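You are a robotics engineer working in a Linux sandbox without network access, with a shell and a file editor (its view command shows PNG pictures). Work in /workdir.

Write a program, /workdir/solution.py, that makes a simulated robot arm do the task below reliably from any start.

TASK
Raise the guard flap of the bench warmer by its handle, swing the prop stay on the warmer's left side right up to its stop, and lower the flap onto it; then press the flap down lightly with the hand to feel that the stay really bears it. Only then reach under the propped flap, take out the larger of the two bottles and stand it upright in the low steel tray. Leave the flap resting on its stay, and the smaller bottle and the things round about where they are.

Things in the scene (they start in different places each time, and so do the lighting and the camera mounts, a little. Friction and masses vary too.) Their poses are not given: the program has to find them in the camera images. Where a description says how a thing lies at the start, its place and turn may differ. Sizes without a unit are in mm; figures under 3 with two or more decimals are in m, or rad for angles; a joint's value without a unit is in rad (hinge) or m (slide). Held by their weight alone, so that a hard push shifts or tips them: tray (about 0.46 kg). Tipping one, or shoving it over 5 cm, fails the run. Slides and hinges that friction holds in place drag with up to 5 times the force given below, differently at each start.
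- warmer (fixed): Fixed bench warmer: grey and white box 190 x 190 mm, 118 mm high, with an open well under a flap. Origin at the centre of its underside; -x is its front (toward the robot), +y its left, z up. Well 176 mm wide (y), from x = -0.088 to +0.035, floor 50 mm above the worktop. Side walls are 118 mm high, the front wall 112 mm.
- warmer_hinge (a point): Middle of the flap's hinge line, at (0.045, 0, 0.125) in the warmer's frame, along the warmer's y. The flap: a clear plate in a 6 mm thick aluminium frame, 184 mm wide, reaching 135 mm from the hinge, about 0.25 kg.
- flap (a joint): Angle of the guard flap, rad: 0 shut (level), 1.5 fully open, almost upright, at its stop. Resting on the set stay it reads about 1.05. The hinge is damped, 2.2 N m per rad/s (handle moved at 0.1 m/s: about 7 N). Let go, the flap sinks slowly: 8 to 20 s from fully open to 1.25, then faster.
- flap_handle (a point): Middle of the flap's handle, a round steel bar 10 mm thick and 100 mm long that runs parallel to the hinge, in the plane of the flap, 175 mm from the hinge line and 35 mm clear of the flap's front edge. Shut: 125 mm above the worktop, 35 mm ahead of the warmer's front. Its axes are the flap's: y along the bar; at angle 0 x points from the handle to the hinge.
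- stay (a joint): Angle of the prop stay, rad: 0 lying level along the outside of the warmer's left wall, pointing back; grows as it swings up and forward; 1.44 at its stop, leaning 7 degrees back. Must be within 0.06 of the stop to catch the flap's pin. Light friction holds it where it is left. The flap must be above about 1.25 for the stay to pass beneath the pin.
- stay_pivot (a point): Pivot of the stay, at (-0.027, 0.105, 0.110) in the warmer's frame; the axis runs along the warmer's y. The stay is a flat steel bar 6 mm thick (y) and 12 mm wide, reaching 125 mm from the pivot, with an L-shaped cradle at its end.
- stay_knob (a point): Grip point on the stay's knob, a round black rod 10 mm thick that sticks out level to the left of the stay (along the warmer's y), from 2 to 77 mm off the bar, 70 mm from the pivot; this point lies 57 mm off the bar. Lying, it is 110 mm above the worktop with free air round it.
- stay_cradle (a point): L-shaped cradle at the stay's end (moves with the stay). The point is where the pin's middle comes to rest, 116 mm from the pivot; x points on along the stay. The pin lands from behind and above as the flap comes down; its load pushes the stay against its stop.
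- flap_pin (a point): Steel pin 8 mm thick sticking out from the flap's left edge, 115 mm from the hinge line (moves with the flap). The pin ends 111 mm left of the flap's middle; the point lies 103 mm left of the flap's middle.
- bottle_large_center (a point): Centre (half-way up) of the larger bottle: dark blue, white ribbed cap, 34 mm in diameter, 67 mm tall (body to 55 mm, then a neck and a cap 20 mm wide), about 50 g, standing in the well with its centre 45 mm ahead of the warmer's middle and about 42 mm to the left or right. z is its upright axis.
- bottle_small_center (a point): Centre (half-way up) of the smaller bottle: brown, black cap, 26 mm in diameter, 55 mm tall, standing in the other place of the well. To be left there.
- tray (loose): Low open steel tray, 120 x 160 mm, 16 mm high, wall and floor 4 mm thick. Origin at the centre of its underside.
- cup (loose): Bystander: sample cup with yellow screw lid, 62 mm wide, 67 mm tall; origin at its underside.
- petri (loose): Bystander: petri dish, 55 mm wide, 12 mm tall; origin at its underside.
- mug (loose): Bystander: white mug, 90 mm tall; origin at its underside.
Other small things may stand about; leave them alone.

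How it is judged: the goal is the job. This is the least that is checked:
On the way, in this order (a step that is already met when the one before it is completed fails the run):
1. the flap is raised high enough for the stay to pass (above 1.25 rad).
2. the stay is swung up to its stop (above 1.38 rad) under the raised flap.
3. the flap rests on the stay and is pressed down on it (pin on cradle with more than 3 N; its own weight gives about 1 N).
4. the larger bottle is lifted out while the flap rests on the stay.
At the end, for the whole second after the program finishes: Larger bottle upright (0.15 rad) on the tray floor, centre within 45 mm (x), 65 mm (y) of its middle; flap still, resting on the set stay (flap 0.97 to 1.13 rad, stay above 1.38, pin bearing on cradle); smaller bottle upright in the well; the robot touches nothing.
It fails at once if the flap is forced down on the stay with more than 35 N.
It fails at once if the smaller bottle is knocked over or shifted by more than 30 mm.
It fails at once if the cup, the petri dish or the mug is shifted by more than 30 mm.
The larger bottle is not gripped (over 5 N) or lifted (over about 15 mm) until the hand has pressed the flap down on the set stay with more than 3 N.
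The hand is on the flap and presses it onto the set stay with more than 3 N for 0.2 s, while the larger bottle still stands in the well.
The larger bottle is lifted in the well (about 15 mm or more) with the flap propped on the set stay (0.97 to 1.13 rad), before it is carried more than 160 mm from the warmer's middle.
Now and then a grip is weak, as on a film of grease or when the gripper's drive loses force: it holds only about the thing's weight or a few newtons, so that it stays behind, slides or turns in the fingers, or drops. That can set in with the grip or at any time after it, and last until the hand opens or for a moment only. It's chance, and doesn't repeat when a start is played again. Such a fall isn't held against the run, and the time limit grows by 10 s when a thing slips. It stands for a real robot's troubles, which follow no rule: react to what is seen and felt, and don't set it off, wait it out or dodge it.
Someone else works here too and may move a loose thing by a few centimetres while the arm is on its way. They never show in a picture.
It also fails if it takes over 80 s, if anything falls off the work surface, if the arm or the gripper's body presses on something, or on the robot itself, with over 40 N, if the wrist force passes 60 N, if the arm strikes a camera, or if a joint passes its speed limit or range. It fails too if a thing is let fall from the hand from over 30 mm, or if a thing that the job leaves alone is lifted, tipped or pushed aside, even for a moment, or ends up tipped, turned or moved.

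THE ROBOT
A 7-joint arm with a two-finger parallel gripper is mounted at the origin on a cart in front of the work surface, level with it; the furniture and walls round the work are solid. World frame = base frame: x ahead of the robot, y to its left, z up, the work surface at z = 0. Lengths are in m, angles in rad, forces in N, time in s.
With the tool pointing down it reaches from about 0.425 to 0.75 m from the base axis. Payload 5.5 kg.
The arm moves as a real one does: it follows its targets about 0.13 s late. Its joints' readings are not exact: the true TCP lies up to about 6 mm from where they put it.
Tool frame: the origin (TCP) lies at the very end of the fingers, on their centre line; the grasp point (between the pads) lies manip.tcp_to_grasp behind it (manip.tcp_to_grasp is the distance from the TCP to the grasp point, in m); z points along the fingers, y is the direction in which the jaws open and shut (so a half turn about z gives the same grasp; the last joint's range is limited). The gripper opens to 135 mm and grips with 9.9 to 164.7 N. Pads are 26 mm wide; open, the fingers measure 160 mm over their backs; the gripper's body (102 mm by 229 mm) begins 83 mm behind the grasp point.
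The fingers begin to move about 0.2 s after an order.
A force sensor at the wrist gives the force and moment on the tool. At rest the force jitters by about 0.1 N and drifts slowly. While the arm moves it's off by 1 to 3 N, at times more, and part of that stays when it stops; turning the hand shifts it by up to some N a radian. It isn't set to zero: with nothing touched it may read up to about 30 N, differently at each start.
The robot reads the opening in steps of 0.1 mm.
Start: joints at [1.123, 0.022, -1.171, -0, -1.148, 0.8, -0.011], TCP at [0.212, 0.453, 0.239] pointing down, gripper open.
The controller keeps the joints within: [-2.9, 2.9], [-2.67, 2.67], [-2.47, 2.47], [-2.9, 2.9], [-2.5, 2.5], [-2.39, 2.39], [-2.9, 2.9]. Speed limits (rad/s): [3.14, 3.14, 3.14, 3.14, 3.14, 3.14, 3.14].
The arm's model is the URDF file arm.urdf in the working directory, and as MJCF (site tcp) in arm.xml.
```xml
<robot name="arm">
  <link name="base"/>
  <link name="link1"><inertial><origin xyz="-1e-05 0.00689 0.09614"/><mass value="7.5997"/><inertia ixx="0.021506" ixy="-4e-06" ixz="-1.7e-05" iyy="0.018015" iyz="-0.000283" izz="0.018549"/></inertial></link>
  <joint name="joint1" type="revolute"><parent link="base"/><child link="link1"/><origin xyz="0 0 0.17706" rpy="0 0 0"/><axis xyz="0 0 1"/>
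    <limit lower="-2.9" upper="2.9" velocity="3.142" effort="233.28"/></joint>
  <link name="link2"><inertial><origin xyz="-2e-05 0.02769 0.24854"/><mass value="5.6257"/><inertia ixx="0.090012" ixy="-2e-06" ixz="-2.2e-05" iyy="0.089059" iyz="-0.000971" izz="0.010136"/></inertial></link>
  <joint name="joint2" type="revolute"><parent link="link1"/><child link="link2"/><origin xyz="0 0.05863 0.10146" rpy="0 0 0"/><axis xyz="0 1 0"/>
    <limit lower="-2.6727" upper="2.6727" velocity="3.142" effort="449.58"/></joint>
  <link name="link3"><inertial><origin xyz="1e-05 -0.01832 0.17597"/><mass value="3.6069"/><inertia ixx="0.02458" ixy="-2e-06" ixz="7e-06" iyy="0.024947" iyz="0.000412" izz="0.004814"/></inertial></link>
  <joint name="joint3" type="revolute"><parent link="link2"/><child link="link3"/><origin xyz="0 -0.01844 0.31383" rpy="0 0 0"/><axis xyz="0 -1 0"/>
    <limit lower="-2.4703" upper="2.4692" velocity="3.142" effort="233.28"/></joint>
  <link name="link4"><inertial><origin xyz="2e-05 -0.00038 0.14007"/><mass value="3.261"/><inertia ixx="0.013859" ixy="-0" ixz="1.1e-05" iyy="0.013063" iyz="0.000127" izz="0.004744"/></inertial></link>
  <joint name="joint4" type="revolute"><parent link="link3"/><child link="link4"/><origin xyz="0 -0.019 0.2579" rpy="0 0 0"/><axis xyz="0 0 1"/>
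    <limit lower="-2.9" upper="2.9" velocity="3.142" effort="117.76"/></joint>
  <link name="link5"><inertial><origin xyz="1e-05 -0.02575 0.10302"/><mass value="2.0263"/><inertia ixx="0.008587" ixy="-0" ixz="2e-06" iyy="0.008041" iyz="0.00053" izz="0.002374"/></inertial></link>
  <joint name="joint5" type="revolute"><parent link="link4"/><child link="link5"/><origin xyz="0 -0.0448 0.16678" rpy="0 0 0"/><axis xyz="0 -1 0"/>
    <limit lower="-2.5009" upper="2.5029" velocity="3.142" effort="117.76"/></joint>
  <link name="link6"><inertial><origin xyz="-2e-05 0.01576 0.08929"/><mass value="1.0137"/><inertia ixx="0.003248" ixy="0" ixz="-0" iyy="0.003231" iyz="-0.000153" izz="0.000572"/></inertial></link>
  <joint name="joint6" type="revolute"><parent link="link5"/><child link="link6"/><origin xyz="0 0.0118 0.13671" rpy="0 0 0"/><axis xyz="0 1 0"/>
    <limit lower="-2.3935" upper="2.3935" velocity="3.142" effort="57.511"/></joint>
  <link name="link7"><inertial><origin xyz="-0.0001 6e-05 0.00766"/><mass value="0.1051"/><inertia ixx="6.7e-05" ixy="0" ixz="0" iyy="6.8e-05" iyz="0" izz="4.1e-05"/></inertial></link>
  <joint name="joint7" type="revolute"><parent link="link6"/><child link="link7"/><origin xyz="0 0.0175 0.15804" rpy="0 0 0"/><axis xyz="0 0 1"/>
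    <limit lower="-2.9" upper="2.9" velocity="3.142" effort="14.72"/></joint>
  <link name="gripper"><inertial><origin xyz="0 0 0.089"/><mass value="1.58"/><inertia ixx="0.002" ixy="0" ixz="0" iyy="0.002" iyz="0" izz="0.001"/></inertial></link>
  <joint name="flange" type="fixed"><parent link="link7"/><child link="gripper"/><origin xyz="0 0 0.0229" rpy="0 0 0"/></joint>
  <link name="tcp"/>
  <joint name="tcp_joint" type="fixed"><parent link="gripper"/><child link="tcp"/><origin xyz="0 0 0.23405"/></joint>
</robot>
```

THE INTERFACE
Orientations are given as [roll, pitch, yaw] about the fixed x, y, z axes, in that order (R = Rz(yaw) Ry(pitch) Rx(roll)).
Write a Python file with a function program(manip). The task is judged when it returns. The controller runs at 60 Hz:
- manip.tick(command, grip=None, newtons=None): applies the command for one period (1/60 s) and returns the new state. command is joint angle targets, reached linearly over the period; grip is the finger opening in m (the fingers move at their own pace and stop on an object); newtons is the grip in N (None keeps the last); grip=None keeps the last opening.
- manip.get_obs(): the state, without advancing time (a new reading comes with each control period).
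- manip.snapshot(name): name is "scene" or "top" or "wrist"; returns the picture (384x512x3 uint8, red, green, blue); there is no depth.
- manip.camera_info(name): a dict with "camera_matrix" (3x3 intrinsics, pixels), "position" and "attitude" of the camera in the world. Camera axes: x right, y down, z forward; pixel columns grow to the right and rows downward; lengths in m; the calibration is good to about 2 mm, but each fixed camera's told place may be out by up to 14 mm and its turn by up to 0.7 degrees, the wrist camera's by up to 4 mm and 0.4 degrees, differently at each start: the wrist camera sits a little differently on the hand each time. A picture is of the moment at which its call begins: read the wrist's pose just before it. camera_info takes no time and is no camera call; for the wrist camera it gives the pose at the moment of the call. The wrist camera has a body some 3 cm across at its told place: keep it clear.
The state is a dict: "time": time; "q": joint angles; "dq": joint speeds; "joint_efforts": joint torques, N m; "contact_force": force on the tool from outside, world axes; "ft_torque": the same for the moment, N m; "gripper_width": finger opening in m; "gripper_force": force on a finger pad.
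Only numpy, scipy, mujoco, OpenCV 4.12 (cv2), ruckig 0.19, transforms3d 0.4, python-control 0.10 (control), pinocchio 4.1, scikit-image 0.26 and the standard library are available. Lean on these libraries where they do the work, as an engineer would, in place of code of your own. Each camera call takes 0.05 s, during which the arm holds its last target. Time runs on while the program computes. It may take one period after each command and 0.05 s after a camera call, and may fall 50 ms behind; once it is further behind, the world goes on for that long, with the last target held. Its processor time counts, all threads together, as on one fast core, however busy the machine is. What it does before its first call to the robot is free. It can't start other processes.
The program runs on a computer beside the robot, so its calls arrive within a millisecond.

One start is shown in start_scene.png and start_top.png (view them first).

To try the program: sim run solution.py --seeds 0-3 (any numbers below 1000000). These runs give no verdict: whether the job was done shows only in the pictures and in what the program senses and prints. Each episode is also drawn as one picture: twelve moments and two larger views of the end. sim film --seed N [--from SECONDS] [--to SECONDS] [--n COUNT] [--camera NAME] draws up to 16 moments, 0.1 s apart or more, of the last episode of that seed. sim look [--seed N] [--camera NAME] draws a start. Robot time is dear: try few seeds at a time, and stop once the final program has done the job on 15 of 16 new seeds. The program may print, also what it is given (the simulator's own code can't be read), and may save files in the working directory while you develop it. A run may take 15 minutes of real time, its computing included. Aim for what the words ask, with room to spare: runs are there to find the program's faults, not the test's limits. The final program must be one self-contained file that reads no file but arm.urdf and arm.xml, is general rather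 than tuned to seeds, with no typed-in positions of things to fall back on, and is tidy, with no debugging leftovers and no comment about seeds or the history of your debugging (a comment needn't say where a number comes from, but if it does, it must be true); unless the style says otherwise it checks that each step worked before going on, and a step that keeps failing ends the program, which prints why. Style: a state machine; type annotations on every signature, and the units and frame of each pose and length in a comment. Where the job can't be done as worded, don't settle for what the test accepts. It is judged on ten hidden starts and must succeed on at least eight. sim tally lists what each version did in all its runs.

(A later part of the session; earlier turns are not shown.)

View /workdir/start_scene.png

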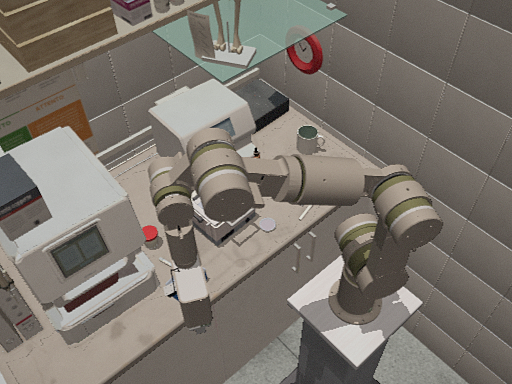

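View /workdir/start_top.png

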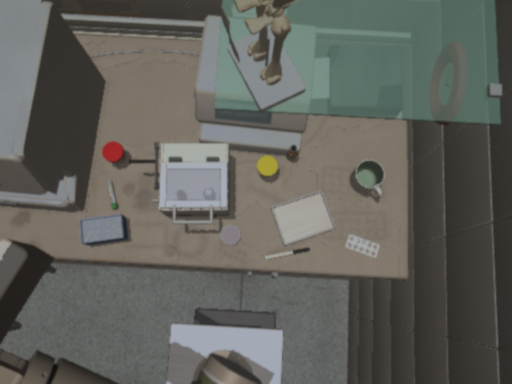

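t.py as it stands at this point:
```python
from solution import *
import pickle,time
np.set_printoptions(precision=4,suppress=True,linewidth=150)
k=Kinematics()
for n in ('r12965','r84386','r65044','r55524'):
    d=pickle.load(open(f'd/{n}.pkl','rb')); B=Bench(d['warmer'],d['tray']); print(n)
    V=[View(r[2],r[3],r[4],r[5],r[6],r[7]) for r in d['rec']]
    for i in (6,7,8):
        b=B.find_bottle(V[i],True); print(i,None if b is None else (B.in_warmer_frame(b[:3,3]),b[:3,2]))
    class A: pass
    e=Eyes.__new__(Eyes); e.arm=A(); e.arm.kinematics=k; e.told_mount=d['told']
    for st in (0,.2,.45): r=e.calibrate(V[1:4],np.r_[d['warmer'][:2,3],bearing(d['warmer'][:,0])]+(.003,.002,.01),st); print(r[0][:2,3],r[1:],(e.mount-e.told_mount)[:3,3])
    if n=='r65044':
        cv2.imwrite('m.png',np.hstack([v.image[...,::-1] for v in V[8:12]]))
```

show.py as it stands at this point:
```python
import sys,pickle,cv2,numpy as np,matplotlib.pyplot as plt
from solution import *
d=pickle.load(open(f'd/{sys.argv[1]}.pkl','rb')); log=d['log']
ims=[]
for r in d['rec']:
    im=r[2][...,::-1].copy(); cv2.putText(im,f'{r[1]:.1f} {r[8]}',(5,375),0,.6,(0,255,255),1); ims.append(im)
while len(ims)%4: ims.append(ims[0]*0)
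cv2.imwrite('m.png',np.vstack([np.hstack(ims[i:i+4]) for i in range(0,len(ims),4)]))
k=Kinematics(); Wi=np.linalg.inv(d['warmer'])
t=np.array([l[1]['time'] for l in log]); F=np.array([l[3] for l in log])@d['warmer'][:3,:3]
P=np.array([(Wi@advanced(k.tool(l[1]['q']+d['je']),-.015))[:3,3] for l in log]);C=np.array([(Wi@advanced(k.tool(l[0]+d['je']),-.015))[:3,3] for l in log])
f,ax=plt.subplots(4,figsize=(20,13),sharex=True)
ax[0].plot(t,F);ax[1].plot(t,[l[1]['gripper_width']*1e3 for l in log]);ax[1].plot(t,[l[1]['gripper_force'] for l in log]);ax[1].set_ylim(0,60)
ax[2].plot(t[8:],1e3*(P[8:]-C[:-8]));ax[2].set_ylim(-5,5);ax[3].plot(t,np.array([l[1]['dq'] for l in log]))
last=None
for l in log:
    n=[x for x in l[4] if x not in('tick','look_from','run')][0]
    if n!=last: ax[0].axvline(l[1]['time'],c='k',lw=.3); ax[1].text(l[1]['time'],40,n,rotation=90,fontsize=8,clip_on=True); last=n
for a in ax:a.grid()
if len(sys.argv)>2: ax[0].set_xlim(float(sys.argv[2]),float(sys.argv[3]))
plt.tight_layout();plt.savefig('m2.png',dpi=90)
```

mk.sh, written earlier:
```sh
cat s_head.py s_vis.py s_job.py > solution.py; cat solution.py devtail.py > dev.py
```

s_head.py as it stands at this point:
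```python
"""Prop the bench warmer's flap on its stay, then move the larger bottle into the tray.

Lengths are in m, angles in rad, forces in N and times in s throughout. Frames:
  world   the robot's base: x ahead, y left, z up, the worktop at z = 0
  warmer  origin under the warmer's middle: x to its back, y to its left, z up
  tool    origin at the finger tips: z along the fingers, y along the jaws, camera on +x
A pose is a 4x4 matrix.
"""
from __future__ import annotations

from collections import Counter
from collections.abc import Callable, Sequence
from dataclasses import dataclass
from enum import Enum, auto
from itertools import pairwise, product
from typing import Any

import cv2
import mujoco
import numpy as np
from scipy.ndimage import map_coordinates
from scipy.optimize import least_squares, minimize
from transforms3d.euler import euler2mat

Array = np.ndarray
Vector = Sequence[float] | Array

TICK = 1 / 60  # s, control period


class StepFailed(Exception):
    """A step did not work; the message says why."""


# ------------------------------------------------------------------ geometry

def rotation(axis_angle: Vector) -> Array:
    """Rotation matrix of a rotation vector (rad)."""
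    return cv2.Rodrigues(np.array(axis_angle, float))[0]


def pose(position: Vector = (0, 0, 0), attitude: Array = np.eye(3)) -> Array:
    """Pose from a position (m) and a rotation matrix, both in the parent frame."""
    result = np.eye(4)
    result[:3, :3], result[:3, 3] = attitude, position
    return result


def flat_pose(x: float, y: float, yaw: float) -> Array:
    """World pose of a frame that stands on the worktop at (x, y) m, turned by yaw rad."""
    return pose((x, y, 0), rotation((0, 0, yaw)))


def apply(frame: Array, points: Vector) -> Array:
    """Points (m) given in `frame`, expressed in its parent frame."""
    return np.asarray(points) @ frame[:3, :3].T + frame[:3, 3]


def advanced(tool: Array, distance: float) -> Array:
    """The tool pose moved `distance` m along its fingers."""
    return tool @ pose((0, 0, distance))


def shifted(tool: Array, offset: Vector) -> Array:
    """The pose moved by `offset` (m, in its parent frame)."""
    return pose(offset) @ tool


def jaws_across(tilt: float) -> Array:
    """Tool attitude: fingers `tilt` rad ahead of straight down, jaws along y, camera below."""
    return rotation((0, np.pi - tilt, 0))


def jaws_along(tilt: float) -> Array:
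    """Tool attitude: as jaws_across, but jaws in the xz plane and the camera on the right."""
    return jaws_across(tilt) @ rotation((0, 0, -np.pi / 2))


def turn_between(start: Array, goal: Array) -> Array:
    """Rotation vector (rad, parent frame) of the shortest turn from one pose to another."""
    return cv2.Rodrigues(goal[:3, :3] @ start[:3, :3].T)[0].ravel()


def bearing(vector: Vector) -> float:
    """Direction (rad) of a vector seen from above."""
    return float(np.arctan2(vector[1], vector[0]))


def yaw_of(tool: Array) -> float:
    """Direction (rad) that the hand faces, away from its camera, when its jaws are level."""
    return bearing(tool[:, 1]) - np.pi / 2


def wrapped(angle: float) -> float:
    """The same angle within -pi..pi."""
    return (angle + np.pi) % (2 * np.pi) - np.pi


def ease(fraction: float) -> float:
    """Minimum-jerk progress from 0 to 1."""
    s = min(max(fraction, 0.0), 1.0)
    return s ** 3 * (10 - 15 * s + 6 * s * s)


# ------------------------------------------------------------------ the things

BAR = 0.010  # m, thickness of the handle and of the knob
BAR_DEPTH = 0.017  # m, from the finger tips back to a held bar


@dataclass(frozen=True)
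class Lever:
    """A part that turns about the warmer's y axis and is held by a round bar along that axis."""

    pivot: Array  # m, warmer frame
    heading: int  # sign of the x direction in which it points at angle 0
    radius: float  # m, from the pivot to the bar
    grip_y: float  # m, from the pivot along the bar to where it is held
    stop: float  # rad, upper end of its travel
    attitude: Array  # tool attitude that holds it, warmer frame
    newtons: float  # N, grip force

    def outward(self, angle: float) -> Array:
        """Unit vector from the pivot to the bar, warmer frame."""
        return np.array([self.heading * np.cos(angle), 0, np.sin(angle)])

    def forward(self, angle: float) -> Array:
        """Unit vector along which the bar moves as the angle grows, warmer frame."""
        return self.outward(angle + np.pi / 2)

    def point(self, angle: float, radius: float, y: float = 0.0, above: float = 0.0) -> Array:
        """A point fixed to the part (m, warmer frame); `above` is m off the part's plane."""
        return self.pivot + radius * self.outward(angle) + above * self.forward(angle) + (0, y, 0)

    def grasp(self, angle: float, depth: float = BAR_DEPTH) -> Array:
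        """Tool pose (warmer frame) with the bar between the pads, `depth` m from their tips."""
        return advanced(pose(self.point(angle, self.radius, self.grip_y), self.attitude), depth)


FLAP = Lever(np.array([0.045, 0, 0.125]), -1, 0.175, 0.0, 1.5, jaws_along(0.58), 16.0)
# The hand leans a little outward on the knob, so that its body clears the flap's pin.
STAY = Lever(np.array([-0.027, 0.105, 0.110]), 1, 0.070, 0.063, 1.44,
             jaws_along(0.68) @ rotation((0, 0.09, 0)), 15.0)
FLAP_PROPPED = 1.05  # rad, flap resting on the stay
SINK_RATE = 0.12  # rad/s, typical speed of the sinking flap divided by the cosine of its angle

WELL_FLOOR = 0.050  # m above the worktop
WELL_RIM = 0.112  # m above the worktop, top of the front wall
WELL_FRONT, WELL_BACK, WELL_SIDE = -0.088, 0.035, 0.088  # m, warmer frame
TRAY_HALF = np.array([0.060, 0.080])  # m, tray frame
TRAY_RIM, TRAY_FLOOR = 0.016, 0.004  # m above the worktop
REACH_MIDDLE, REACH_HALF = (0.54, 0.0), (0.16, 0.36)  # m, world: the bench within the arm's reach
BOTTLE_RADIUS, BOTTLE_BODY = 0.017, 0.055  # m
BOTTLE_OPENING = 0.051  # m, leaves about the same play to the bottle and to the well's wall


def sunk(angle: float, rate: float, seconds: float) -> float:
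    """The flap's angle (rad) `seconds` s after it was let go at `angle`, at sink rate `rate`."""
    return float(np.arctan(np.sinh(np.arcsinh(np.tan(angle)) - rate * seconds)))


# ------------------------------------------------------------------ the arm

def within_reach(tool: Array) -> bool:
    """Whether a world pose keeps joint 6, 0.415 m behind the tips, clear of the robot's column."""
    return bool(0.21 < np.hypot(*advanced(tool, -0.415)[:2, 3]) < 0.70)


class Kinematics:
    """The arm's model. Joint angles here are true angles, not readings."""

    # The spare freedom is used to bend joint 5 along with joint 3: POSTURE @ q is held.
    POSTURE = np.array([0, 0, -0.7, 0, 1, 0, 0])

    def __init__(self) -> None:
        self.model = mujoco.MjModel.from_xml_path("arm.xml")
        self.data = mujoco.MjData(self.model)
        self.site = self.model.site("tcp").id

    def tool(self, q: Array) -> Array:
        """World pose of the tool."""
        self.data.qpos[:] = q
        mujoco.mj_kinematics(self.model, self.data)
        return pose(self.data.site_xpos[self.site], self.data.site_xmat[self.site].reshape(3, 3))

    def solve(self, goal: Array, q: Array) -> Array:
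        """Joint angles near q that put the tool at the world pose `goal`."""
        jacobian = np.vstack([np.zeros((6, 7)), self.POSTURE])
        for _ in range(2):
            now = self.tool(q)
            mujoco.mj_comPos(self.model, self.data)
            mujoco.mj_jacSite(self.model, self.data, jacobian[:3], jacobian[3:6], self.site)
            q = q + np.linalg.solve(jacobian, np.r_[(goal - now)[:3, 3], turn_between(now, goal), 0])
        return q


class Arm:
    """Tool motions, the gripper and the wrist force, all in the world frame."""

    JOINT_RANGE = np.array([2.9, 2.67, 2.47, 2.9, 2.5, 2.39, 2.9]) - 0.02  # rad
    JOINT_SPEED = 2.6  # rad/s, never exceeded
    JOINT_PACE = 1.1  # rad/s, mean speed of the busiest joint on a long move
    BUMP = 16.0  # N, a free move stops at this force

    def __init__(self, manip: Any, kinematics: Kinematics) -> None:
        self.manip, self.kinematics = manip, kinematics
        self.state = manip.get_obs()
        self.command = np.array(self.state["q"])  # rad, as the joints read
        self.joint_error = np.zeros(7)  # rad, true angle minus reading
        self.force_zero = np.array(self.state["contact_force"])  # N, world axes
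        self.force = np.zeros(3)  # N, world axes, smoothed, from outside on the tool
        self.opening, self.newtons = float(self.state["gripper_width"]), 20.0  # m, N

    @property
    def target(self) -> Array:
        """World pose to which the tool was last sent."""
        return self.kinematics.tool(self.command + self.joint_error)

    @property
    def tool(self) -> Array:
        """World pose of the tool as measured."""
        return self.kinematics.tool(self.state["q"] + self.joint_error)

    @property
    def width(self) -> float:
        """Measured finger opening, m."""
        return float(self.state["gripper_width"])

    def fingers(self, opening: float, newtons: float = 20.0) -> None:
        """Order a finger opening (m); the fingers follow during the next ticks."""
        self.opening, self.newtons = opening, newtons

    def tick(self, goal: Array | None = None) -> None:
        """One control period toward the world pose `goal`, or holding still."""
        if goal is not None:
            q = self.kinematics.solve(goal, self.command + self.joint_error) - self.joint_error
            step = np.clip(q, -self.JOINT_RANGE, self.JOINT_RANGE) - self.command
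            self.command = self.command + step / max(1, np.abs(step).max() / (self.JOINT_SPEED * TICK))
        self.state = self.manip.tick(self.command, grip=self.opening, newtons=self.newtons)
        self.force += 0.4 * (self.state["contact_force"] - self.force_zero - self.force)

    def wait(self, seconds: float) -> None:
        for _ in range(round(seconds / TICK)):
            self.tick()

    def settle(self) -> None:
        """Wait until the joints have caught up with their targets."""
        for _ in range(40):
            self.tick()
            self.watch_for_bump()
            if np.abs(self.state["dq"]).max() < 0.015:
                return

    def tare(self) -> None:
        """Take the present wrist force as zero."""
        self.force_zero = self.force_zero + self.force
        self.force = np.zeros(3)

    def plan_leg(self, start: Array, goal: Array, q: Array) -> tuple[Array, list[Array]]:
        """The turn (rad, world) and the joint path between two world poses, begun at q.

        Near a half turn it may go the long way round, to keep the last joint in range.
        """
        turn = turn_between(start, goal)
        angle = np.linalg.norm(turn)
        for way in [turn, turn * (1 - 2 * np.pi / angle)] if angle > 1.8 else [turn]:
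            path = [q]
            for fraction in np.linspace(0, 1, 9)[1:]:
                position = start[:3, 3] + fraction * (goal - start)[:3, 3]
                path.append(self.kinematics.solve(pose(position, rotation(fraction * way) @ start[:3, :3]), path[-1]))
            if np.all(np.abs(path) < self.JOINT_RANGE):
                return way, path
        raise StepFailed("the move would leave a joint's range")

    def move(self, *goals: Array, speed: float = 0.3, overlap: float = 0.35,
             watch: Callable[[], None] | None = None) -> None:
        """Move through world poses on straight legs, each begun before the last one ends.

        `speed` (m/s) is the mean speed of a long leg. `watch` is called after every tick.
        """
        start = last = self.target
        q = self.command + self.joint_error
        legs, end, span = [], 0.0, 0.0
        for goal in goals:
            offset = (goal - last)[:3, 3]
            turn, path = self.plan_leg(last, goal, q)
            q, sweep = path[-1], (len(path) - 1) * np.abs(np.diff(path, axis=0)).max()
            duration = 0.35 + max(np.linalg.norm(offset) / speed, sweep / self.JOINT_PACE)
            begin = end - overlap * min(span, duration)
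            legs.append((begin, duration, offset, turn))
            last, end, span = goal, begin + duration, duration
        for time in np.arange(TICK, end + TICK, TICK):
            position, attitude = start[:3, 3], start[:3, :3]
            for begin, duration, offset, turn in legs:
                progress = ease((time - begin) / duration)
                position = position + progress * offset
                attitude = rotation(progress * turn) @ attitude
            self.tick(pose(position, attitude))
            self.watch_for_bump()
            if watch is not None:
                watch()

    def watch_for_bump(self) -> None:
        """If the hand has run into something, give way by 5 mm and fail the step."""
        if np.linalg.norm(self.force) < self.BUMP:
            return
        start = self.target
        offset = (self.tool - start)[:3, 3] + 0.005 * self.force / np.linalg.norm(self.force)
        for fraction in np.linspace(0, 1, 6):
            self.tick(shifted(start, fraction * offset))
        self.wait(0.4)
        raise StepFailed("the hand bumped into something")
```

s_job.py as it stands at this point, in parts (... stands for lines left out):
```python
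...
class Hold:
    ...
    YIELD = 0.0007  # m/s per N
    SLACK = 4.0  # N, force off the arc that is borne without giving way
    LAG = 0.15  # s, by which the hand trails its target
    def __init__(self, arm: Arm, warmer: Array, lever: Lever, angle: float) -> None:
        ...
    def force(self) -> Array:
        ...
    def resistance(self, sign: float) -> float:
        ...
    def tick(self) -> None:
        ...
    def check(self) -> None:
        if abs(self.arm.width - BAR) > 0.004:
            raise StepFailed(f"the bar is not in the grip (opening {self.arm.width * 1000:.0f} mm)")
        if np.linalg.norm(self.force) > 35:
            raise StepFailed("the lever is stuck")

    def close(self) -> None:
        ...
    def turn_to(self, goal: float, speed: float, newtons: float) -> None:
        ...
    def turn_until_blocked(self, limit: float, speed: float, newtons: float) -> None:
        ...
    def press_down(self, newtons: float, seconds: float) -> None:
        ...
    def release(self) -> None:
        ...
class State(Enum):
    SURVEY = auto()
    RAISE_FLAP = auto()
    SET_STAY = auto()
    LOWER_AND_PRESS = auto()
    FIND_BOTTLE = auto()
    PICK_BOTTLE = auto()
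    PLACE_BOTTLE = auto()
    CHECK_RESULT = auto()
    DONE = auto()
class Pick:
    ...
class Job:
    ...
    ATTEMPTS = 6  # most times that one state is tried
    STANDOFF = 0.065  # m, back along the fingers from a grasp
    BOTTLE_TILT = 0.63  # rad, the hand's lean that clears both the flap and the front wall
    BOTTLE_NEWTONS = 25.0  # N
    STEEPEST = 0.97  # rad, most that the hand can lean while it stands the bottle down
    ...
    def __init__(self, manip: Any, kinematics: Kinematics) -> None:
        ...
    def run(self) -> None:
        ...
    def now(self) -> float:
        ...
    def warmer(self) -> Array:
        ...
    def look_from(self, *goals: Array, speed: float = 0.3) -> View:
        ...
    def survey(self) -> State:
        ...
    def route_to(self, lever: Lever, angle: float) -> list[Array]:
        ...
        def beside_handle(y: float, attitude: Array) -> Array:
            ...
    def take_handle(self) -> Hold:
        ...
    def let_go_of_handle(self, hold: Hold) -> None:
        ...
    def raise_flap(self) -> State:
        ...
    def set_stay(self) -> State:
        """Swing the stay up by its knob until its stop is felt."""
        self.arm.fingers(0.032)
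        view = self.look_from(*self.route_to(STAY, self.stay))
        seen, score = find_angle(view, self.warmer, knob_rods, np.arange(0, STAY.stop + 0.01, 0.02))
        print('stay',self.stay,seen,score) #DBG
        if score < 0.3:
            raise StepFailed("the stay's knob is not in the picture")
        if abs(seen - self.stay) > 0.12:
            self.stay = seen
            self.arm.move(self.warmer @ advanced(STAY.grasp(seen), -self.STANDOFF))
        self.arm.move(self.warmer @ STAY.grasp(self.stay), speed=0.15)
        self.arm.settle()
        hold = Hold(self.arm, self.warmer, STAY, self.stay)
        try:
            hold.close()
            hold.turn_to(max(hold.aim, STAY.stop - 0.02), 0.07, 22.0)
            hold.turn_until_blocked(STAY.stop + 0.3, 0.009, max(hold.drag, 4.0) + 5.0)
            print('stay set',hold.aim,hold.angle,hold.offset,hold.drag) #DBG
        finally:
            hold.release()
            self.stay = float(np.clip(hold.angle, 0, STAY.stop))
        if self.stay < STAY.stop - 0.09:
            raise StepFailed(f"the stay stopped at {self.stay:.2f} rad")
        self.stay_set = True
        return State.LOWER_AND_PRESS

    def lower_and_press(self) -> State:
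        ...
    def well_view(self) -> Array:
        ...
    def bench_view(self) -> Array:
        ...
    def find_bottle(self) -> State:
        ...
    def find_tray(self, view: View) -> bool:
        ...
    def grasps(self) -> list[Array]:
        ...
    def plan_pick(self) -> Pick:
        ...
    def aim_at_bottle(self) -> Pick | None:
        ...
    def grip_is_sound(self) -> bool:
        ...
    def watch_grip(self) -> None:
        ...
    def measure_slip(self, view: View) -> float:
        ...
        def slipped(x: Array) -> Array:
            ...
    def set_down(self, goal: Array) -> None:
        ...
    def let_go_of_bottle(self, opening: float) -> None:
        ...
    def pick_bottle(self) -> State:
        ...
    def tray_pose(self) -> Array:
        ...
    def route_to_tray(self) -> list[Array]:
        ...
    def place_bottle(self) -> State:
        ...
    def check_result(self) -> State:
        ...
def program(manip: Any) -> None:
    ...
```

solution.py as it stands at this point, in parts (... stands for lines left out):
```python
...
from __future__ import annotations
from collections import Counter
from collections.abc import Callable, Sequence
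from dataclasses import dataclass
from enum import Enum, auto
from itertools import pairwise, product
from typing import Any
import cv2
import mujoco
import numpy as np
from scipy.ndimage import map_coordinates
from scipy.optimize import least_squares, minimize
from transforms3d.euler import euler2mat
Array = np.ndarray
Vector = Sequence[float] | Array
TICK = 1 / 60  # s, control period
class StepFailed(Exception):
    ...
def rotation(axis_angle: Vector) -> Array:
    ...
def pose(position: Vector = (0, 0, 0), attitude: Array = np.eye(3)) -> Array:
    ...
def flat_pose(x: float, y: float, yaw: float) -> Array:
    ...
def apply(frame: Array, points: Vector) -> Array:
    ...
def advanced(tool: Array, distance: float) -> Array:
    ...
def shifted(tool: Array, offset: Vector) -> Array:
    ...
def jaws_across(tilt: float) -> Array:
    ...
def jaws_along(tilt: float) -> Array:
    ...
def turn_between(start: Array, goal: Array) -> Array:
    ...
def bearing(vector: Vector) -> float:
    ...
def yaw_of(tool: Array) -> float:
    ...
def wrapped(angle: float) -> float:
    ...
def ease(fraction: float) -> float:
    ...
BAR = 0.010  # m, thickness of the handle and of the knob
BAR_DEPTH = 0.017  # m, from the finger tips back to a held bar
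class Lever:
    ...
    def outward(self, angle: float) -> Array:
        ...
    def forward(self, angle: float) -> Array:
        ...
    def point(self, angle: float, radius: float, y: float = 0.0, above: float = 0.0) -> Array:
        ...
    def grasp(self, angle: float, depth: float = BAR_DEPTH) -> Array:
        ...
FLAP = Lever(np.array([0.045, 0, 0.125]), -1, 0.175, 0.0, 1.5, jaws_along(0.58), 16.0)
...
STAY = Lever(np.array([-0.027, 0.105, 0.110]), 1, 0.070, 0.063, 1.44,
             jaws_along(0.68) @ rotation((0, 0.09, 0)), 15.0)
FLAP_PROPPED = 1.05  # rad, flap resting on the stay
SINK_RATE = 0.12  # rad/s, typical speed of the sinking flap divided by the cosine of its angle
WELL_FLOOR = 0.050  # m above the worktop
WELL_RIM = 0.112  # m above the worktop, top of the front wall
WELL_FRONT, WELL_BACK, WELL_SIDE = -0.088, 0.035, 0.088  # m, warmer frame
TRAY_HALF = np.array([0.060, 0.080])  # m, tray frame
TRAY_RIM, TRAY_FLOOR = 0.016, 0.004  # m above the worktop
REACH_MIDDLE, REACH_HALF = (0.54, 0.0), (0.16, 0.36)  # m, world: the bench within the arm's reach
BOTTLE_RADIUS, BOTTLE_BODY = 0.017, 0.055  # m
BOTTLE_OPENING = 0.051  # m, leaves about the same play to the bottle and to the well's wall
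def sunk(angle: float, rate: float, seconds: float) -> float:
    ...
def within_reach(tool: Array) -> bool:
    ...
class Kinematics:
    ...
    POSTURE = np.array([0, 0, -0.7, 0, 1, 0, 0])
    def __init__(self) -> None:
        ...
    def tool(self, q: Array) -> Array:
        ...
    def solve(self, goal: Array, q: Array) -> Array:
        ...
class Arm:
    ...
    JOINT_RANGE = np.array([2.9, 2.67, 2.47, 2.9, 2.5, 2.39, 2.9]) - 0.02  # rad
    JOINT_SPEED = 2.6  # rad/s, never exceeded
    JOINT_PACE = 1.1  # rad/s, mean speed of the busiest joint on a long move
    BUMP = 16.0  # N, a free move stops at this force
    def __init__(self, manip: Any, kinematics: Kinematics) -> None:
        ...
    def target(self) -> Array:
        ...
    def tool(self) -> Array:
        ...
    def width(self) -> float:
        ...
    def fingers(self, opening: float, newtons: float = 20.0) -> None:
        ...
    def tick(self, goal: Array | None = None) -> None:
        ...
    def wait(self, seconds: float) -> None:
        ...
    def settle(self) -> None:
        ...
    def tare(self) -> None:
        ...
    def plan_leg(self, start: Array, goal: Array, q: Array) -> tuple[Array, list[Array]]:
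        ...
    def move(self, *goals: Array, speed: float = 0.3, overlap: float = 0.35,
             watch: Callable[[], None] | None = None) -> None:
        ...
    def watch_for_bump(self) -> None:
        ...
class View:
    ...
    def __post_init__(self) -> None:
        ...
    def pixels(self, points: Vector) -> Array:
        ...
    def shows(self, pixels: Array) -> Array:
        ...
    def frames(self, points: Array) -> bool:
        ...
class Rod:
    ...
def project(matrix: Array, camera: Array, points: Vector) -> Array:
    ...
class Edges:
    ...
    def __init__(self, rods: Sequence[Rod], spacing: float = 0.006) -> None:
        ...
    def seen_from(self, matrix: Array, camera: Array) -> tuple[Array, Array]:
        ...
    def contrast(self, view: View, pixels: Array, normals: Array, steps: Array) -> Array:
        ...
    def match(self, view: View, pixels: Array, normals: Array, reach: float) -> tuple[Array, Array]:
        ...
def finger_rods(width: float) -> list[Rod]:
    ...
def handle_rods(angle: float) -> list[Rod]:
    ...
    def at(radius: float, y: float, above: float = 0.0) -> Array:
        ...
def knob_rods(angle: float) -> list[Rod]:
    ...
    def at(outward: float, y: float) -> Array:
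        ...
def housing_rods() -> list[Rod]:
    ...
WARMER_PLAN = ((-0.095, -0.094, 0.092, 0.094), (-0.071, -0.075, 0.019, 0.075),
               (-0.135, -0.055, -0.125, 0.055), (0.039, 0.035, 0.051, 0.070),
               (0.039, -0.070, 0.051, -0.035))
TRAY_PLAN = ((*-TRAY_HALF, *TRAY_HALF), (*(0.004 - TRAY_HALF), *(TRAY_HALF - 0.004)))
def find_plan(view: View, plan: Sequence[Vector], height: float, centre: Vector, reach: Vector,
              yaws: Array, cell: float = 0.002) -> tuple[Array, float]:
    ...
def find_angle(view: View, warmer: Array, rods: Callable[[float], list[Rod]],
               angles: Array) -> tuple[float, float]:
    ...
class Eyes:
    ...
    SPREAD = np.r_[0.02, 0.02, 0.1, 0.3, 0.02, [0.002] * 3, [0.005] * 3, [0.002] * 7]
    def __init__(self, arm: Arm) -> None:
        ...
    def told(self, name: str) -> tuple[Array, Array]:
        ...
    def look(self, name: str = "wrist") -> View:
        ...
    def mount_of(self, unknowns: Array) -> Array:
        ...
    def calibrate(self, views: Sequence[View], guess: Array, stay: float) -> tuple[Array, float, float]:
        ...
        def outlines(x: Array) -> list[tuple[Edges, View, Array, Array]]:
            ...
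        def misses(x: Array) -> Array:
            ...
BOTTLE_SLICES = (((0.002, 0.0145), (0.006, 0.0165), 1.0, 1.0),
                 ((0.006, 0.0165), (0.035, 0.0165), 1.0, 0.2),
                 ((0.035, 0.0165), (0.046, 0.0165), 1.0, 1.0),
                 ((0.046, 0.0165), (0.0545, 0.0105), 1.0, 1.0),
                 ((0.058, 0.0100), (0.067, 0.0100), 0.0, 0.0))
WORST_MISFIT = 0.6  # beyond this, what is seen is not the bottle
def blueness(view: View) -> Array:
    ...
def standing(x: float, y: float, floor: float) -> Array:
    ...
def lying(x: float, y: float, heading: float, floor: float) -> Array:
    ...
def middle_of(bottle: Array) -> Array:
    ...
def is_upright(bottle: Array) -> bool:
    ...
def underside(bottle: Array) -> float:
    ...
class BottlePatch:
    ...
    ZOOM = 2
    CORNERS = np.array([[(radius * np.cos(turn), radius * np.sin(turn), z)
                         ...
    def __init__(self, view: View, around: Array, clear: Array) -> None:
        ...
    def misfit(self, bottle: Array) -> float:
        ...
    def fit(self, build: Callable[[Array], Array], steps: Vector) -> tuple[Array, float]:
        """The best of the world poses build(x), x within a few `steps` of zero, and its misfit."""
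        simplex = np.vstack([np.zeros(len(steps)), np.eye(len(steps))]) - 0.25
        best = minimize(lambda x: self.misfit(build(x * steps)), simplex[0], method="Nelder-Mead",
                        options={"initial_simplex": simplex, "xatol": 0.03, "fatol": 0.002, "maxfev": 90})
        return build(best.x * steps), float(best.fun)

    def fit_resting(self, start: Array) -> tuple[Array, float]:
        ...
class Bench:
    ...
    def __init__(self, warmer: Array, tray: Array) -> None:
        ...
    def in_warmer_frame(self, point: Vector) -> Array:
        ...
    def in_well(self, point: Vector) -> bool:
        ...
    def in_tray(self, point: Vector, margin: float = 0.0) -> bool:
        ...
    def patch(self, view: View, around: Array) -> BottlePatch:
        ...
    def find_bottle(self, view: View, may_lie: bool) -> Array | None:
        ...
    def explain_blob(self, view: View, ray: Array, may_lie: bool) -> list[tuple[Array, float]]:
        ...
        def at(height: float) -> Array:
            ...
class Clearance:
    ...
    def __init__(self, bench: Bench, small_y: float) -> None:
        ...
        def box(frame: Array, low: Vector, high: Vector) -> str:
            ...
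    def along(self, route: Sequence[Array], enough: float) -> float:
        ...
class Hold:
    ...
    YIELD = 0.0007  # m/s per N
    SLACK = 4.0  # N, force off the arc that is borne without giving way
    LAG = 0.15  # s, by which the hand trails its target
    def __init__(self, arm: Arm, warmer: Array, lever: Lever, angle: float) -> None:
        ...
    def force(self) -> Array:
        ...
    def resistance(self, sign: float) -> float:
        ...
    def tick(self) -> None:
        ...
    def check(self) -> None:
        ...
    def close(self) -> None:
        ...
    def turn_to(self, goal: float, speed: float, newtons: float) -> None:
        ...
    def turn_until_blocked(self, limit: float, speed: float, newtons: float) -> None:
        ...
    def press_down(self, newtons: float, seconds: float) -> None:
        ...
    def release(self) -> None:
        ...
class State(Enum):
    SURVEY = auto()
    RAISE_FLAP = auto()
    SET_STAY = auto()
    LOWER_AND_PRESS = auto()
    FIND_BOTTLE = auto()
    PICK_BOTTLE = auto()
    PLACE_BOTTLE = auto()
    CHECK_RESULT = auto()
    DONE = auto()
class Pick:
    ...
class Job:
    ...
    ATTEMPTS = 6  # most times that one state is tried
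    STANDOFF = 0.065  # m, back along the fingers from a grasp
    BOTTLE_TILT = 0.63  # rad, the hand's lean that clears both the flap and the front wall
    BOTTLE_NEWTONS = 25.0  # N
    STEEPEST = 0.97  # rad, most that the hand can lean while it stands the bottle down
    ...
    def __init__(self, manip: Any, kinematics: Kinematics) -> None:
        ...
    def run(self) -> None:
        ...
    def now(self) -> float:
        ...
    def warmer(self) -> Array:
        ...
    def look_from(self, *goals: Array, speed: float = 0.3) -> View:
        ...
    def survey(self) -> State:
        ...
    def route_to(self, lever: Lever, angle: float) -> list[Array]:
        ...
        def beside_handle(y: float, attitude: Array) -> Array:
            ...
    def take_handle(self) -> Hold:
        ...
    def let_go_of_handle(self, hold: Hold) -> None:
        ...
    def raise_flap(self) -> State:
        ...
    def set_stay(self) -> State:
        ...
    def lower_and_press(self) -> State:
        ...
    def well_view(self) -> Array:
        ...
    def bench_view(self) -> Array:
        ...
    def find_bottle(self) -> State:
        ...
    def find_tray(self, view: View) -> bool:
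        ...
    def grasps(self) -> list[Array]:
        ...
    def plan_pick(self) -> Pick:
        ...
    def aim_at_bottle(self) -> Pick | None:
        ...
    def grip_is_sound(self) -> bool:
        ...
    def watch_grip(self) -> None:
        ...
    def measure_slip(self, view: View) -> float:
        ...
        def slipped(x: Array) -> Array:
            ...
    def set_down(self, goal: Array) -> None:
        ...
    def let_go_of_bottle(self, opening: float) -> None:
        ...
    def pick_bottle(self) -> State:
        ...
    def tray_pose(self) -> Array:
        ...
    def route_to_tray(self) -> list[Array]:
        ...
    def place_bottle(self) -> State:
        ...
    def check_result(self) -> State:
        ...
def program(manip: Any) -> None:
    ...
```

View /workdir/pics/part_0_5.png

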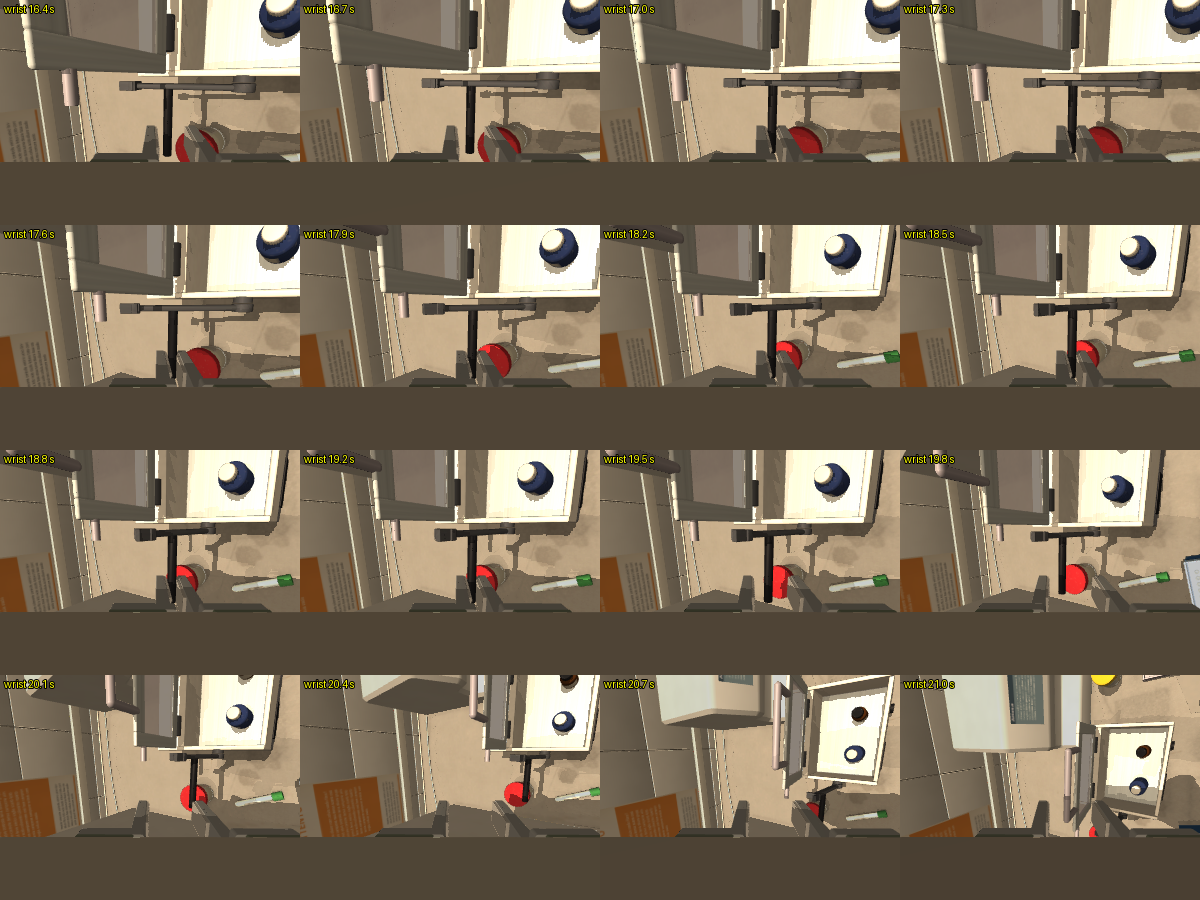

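```bash
cd /workdir; sed -i 's/jaws_along(0.58), 16.0/jaws_along(0.58), 12.0/' s_head.py; sed -i 's/norm(self.force) > 35/norm(self.force) > 40/; s/STAY.stop - 0.09/STAY.stop - 0.13/' s_job.py; sh mk.sh; sim run dev.py --seeds 6-11 | grep -v "blob\|drawn" | cut -c1-200
```

```text
seed 6: ran (45.18 s, 0.66 s of it while the program computed)
  peaks (forces smoothed over 0.04 s; joint_speed as a share of its limit): {'wrist_N': 23.05, 'joint_speed': 0.46}
  printed:
    cal [ 0.5651  0.1261 -0.04  ] 0.48 -> [0.564  0.1266] -0.0405 [0.368 0.862] [ 0.001  -0.001   0.0027] [-0.     -0.0002 -0.0003  0.0008 -0.0003  0.0002  0.0004]
    flap 0.0 0.0 0.016 0.6675816604134843
    raised 1.512380952380956 1.5032708573458 [0.0066 0.001 ]
    stay 0.3677306274931419 0.42 0.865659631125772
    stay set 1.4671428571428595 1.387402012447422 [ 0.0003 -0.0033] 4.728893637531995
    flap 1.5 1.3970312448074291 1.4050312448074238 0.6364233908317206
    pressed 1.0414691285343392 1.0510747039465185 [-0.0016  0.0004] 4.6281689541640745
    plan 1 0.006 [-0.0403  0.0431  0.0775] [0. 0. 1.]
    aim 0.04616183042526245
    plan 1 0.006 [-0.0384  0.0424  0.0775] [0. 0. 1.]
    slip 0.06576299667358398 0.054732561111450195 [-0.0045  0.      0.0046] [ 0.0388 -0.     -0.0269]
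    slip 0.1577216386795044 0.10960638523101807 [ 0.0025 -0.      0.003 ] [-0.1073  0.      0.0902]
    slip 0.1535865068435669 0.12019157409667969 [ 0.0022 -0.     -0.0019] [-0.0322  0.      0.0245]
    tray [ 0.4981 -0.209  -0.24  ] [ 0.5029 -0.2061 -0.24  ] 0.6800875067710876
    tray [ 0.5029 -0.2061 -0.24  ] [ 0.502 -0.21  -0.24 ] 0.6819696426391602
    final [-0.0014  0.0045  0.004 ]
    43.7 s: the flap is propped and the bottle stands in the tray.
    saved r62010
seed 7: ran (45.28 s, 0.76 s of it while the program computed)
  peaks (forces smoothed over 0.04 s; joint_speed as a share of its limit): {'wrist_N': 22.78, 'joint_speed': 0.47}
  printed:
    cal [ 0.5681  0.1653 -0.1   ] 0.3 -> [0.5675 0.168 ] -0.0901 [0.199 0.793] [0.0007 0.0011 0.001 ] [-0.     -0.0004  0.0001  0.0008 -0.0005  0.0005  0.0005]
    flap 0.0 0.0 0.0 0.6142418545320759
    raised 1.5228571428571474 1.5039269087642717 [0.0038 0.0004]
    stay 0.199474417976701 0.26 0.9047507675846588
    stay set 1.4928571428571462 1.3768329145172833 [ 0.0021 -0.0037] 4.4826326665920355
    flap 1.5 1.389258274523855 1.4132582745238556 0.6579803974336165
    pressed 1.0468805071442437 1.0516980785334729 [-0.0011  0.0003] 4.687833074288277
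    plan 1 0.006 [-0.0426 -0.0402  0.0775] [0. 0. 1.]
    aim 0.0566563606262207
    plan 1 0.006 [-0.0421 -0.0403  0.0775] [0. 0. 1.]
    slip 0.059352755546569824 0.026900887489318848 [-0.0003 -0.      0.0017] [ 0.0125 -0.     -0.0089]
    slip 0.11237359046936035 0.04144132137298584 [ 0.0032  0.     -0.003 ] [-0.0094 -0.      0.0069]
    slip 0.10151422023773193 0.043139100074768066 [ 0.0027  0.     -0.0029] [ 0.0018 -0.     -0.0013]
    tray [ 0.4989 -0.2108  0.24  ] [ 0.4979 -0.2152  0.24  ] 0.5895756483078003
    tray [ 0.4979 -0.2152  0.24  ] [ 0.497  -0.2113  0.24  ] 0.688105583190918
    final [-0.001  -0.0031  0.004 ]
    43.8 s: the flap is propped and the bottle stands in the tray.
    saved r01795
seed 8: ran (45.97 s, 0.78 s of it while the program computed)
  peaks (forces smoothed over 0.04 s; joint_speed as a share of its limit): {'wrist_N': 22.46, 'joint_speed': 0.46}; upsets: ['tray was moved 16 mm at 39.6 s']
  printed:
    cal [0.5592 0.1731 0.1   ] 0.09 -> [0.557 0.175] 0.112 [0.13  0.866] [0.0019 0.0018 0.0011] [-0.     -0.0005  0.0003  0.0008 -0.0002  0.0003  0.0005]
    flap 0.0 0.0 0.008 0.6562504059906266
    raised 1.5238095238095284 1.5061799950407193 [ 0.0032 -0.0004]
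    stay 0.13015806253710707 0.16 0.8745462353123337
    stay set 1.5035714285714323 1.372062477549742 [ 0.0028 -0.0036] 5.554748385158878
    flap 1.5 1.385610945596026 1.3936109455960262 0.6055386807392459
    pressed 1.0411729298064856 1.0530635638476304 [-0.0018  0.0004] 4.757453065459293
    plan 1 0.006 [-0.04    0.0421  0.0775] [0. 0. 1.]
    aim 0.053220272064208984
    plan 1 0.006 [-0.038   0.0416  0.0775] [0. 0. 1.]
    slip 0.07174831628799438 0.06819546222686768 [-0.0035 -0.      0.0033] [ 0.0351  0.     -0.0244]
    slip 0.2185778021812439 0.14508867263793945 [0.0037 0.     0.0023] [-0.1175 -0.      0.1003]
    slip 0.2090885043144226 0.14411211013793945 [ 0.003  -0.      0.0033] [-0.1126 -0.      0.0954]
    tray [ 0.5126 -0.1467  0.08  ] [ 0.5213 -0.1299  0.08  ] 0.660212516784668
    tray [ 0.5213 -0.1299  0.08  ] [ 0.5215 -0.1319  0.08  ] 0.6687238216400146
    final [-0.0015  0.0033  0.004 ]
    44.5 s: the flap is propped and the bottle stands in the tray.
    saved r24105
seed 9: ran (45.78 s, 0.73 s of it while the program computed)
  peaks (forces smoothed over 0.04 s; joint_speed as a share of its limit): {'wrist_N': 22.88, 'joint_speed': 0.46}; upsets: ['tray was moved 22 mm at 39.4 s']
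  printed:
    cal [0.5756 0.1225 0.12  ] 0.3 -> [0.5757 0.1224] 0.1041 [0.324 0.835] [ 0.0012 -0.0013  0.0016] [ 0.     -0.0001 -0.0001  0.0005  0.0002 -0.0003  0.0006]
    flap 0.0 0.0 0.008 0.6642595815947866
    raised 1.513333333333337 1.5059004532729212 [ 0.0039 -0.0005]
    stay 0.32446136057807945 0.36 0.8538276214602516
    stay set 1.4971428571428607 1.3853032503261338 [ 0.002  -0.0037] 4.799387254611764
    flap 1.5 1.3906955139661576 1.4146955139661581 0.6512791659423656
    pressed 1.0471643452492039 1.0520105318069202 [-0.0002  0.0002] 6.34618312497708
    plan 2 0.005725300149560999 [-0.0437  0.0448  0.0775] [0. 0. 1.]
    aim 0.08582645654678345
    plan 1 0.006 [-0.0423  0.0438  0.0775] [0. 0. 1.]
    slip 0.016948282718658447 0.014396846294403076 [-0.0004 -0.      0.0005] [-0.0017  0.      0.0012]
    slip 0.04369544982910156 0.040171265602111816 [ 0.0003  0.     -0.0016] [ 0.0102  0.     -0.0073]
    slip 0.09119105339050293 0.08801782131195068 [-0.0006  0.      0.0002] [ 0.006   0.     -0.0043]
    tray [ 0.5037 -0.1517  0.16  ] [ 0.4783 -0.17    0.16  ] 0.6646087765693665
    tray [ 0.4783 -0.17    0.16  ] [ 0.4786 -0.172   0.16  ] 0.6531823873519897
    final [0.0017 0.0015 0.004 ]
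    44.4 s: the flap is propped and the bottle stands in the tray.
    saved r42954
seed 10: ran (45.39 s, 0.72 s of it while the program computed)
  peaks (forces smoothed over 0.04 s; joint_speed as a share of its limit): {'wrist_N': 19.86, 'joint_speed': 0.46}
  printed:
    cal [ 0.5819  0.1109 -0.1   ] 0.42 -> [0.5787 0.1162] -0.1176 [0.303 0.811] [ 0.0029  0.0018 -0.0014] [-0.     -0.0002 -0.      0.0007 -0.0001  0.      0.0005]
    flap 0.0 0.0 0.008 0.6078546541218467
    raised 1.5200000000000042 1.5051005172157075 [0.0055 0.    ]
    stay 0.30294636603611397 0.34 0.8642653905769379
    stay set 1.4842857142857173 1.3754912472043483 [ 0.0023 -0.0034] 3.114747875088983
    flap 1.5 1.3931847088831113 1.4331847088831056 0.5678780108730223
    pressed 1.0445084021564037 1.0522780662169229 [-0.0002  0.0002] 4.64786794214108
    plan 1 0.006 [-0.0453 -0.0371  0.0775] [0. 0. 1.]
    aim 0.05212521553039551
    plan 1 0.006 [-0.0446 -0.0374  0.0775] [0. 0. 1.]
    slip 0.04724681377410889 0.0234527587890625 [-0.0003  0.      0.0018] [ 0.0067  0.     -0.0048]
    slip 0.09243476390838623 0.03215622901916504 [ 0.0033  0.     -0.0036] [-0.0081 -0.      0.0059]
    slip 0.09300440549850464 0.033272743225097656 [ 0.0033  0.     -0.0033] [-0.0112 -0.      0.0083]
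    tray [ 0.5336 -0.1864  0.16  ] [ 0.5228 -0.203   0.21  ] 0.5459276437759399
    tray [ 0.5228 -0.203   0.21  ] [ 0.5307 -0.2013  0.21  ] 0.5812127590179443
    final [-0.0092  0.0015  0.004 ]
    43.9 s: the flap is propped and the bottle stands in the tray.
    saved r94225
seed 11: ran (49.01 s, 0.69 s of it while the program computed)
  peaks (forces smoothed over 0.04 s; joint_speed as a share of its limit): {'wrist_N': 23.35, 'joint_speed': 0.46}
  printed:
    cal [ 0.5542  0.1385 -0.16  ] 0.0 -> [0.5501 0.1384] -0.1631 [0.147 0.862] [ 0.0036 -0.0004 -0.0012] [-0.     -0.0004  0.0009  0.0004 -0.0002  0.0002  0.0007]
    flap 0.0 0.0 0.008 0.6053431494070792
    raised 1.5238095238095284 1.5085127135150604 [0.0039 0.0003]
    stay 0.14721151166972476 0.2 0.8983676685508983
    stay set 1.4885714285714318 1.3744812417613068 [ 0.0006 -0.0056] 5.232323311925331
    flap 1.5 1.390336185838829 1.4143361858388293 0.6430738135515478
    pressed 1.051898948475436 1.0549140258173102 [-0.0006  0.0002] 4.6438934812134836
    plan 1 0.005266628072990319 [-0.0451  0.0452  0.0775] [0. 0. 1.]
    aim 0.12393337488174438
    plan 2 0.0057063399437027925 [-0.0418  0.0448  0.0775] [0. 0. 1.]
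    slip 0.03181403875350952 0.027476072311401367 [-0.0024  0.      0.0054] [-0.0106 -0.      0.0092]
    slip 0.05985987186431885 0.022216320037841797 [ 0.0035  0.     -0.0038] [-0.0307 -0.      0.0274]
    slip 0.05832195281982422 0.02333056926727295 [ 0.003  -0.     -0.0038] [-0.0203  0.      0.0178]
    tray [ 0.435 -0.087  0.   ] [ 0.453 -0.089  0.   ] 0.5946882963180542
    tray [ 0.453 -0.089  0.   ] [ 0.453 -0.089  0.   ] 0.6310549974441528
    final [-0.0049  0.0004  0.004 ]
    47.6 s: the flap is propped and the bottle stands in the tray.
    saved r01780
6 run
```

```bash
cd /workdir; cat > t.py <<'E'
from solution import *
import pickle,time
np.set_printoptions(precision=4,suppress=True,linewidth=150)
k=Kinematics(); R=[]
def setp(p):
    z0,r0,z3,z4,r4,z5,rc,r=p
    S=(((z0,r0),(.006,r)),((.006,r),(.035,r)),((.035,r),(z3,r)),((z3,r),(z4,r4)),((z5,rc),(.067,rc)))
    BottlePatch.CORNERS=np.array([[(rad*np.cos(t),rad*np.sin(t),z) for z,rad in e for t in np.arange(0,2*np.pi,np.pi/12)] for e in S])
for n in 'r21699 r80827 r84386 r62010 r01795 r24105 r42954 r94225'.split():
    d=pickle.load(open(f'd/{n}.pkl','rb')); B=Bench(d['warmer'],d['tray']); V=[View(r[2],r[3],r[4],r[5],r[6],r[7]) for r in d['rec']]
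    b=B.patch(V[8],apply(B.warmer,(-.045,0,.08))); b=B.find_bottle(V[7],False)
    L=d['log']; i=[i for i in range(1,len(L)) if L[i][2]==0 and L[i-1][2]>.0505][0]; G=k.tool(L[i+28][1]['q']+d['je'])
    T=k.tool(V[10].q+d['je'])
    R.append([b,G,T,B.patch(V[7],middle_of(b)),B.patch(V[8],middle_of(b)),B.patch(V[10],middle_of(T@np.linalg.inv(G)@b)),B])
def cost(r,x):
    b=shifted(r[0],(*x,0)); h=np.linalg.inv(r[1])@b; h[1,3]=0
    return r[3].misfit(b)+r[4].misfit(b)+r[5].misfit(r[2]@h)
p0=np.array([.002,.0145,.046,.0545,.0105,.058,.01,.0165]); p=p0.copy(); X=[np.zeros(2) for r in R]
for it in range(6):
    setp(p); X=[minimize(lambda x:cost(r,x*.001),x*1e3,method='Nelder-Mead',options=dict(initial_simplex=x*1e3+np.array([[0,0],[-1.5,0],[0,1]]),xatol=.1,fatol=.002)).x*.001 for r,x in zip(R,X)]
    def c(z): setp(p0+z[:8]*.001); return sum(cost(r,x+r[6].warmer[:2,0]*z[8]*.001) for r,x in zip(R,X))/len(R)+.001*(z[:8]**2).sum()
    z=np.r_[(p-p0)*1e3,0]; o=minimize(c,z,method='Nelder-Mead',options=dict(initial_simplex=z+np.vstack([np.zeros(9),np.eye(9)*.8]),maxfev=250)); p=p0+o.x[:8]*.001; X=[x+r[6].warmer[:2,0]*o.x[8]*.001 for r,x in zip(R,X)]; print(o.fun,p)
print(np.array([r[6].in_warmer_frame(r[0][:3,3]+(*x,0)) for r,x in zip(R,X)]))
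E
python t.py; python show.py r01780 34 48
```

View /workdir/pics/film_12_11.png

```text
   blob [(1, 0.88)]
   blob [(1, 0.06)]
   blob [(1, 2.3)]
   blob [(1, 0.69)]
   blob [(1, 0.09)]
   blob [(1, 0.69)]
   blob [(1, 0.15)]
   blob [(1, 0.67)]
   blob [(1, 0.1)]
   blob [(1, 0.92)]
   blob [(1, 0.06)]
   blob [(1, 0.86)]
   blob [(1, 0.82)]
   blob [(1, 0.2)]
   blob [(1, 0.64)]
   blob [(1, 0.26)]
   blob [(1, 0.66)]
   blob [(1, 0.06)]
0.2857807638407185 [0.002  0.0152 0.0464 0.054  0.01   0.0587 0.0101 0.0165]
0.2840813809659724 [0.0021 0.0152 0.0464 0.054  0.01   0.0587 0.0101 0.0165]
0.2836448299423665 [0.0022 0.0153 0.0465 0.054  0.01   0.0588 0.0101 0.0164]
0.2832737781222076 [0.0022 0.0153 0.0465 0.0541 0.01   0.0588 0.0101 0.0164]
0.2832737781222076 [0.0022 0.0153 0.0465 0.0541 0.01   0.0588 0.0101 0.0164]
0.2832737781222076 [0.0022 0.0153 0.0465 0.0541 0.01   0.0588 0.0101 0.0164]
[[-0.0453  0.0408  0.05  ]
 [-0.0412 -0.0405  0.05  ]
 [-0.0434 -0.0422  0.05  ]
 [-0.0397  0.0427  0.05  ]
 [-0.0427 -0.0403  0.05  ]
 [-0.0397  0.0419  0.05  ]
 [-0.0436  0.0441  0.05  ]
 [-0.0454 -0.0371  0.05  ]]
```

```text
The path /workdir/pics/film_12_11.png does not exist. Please provide a valid path.
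```

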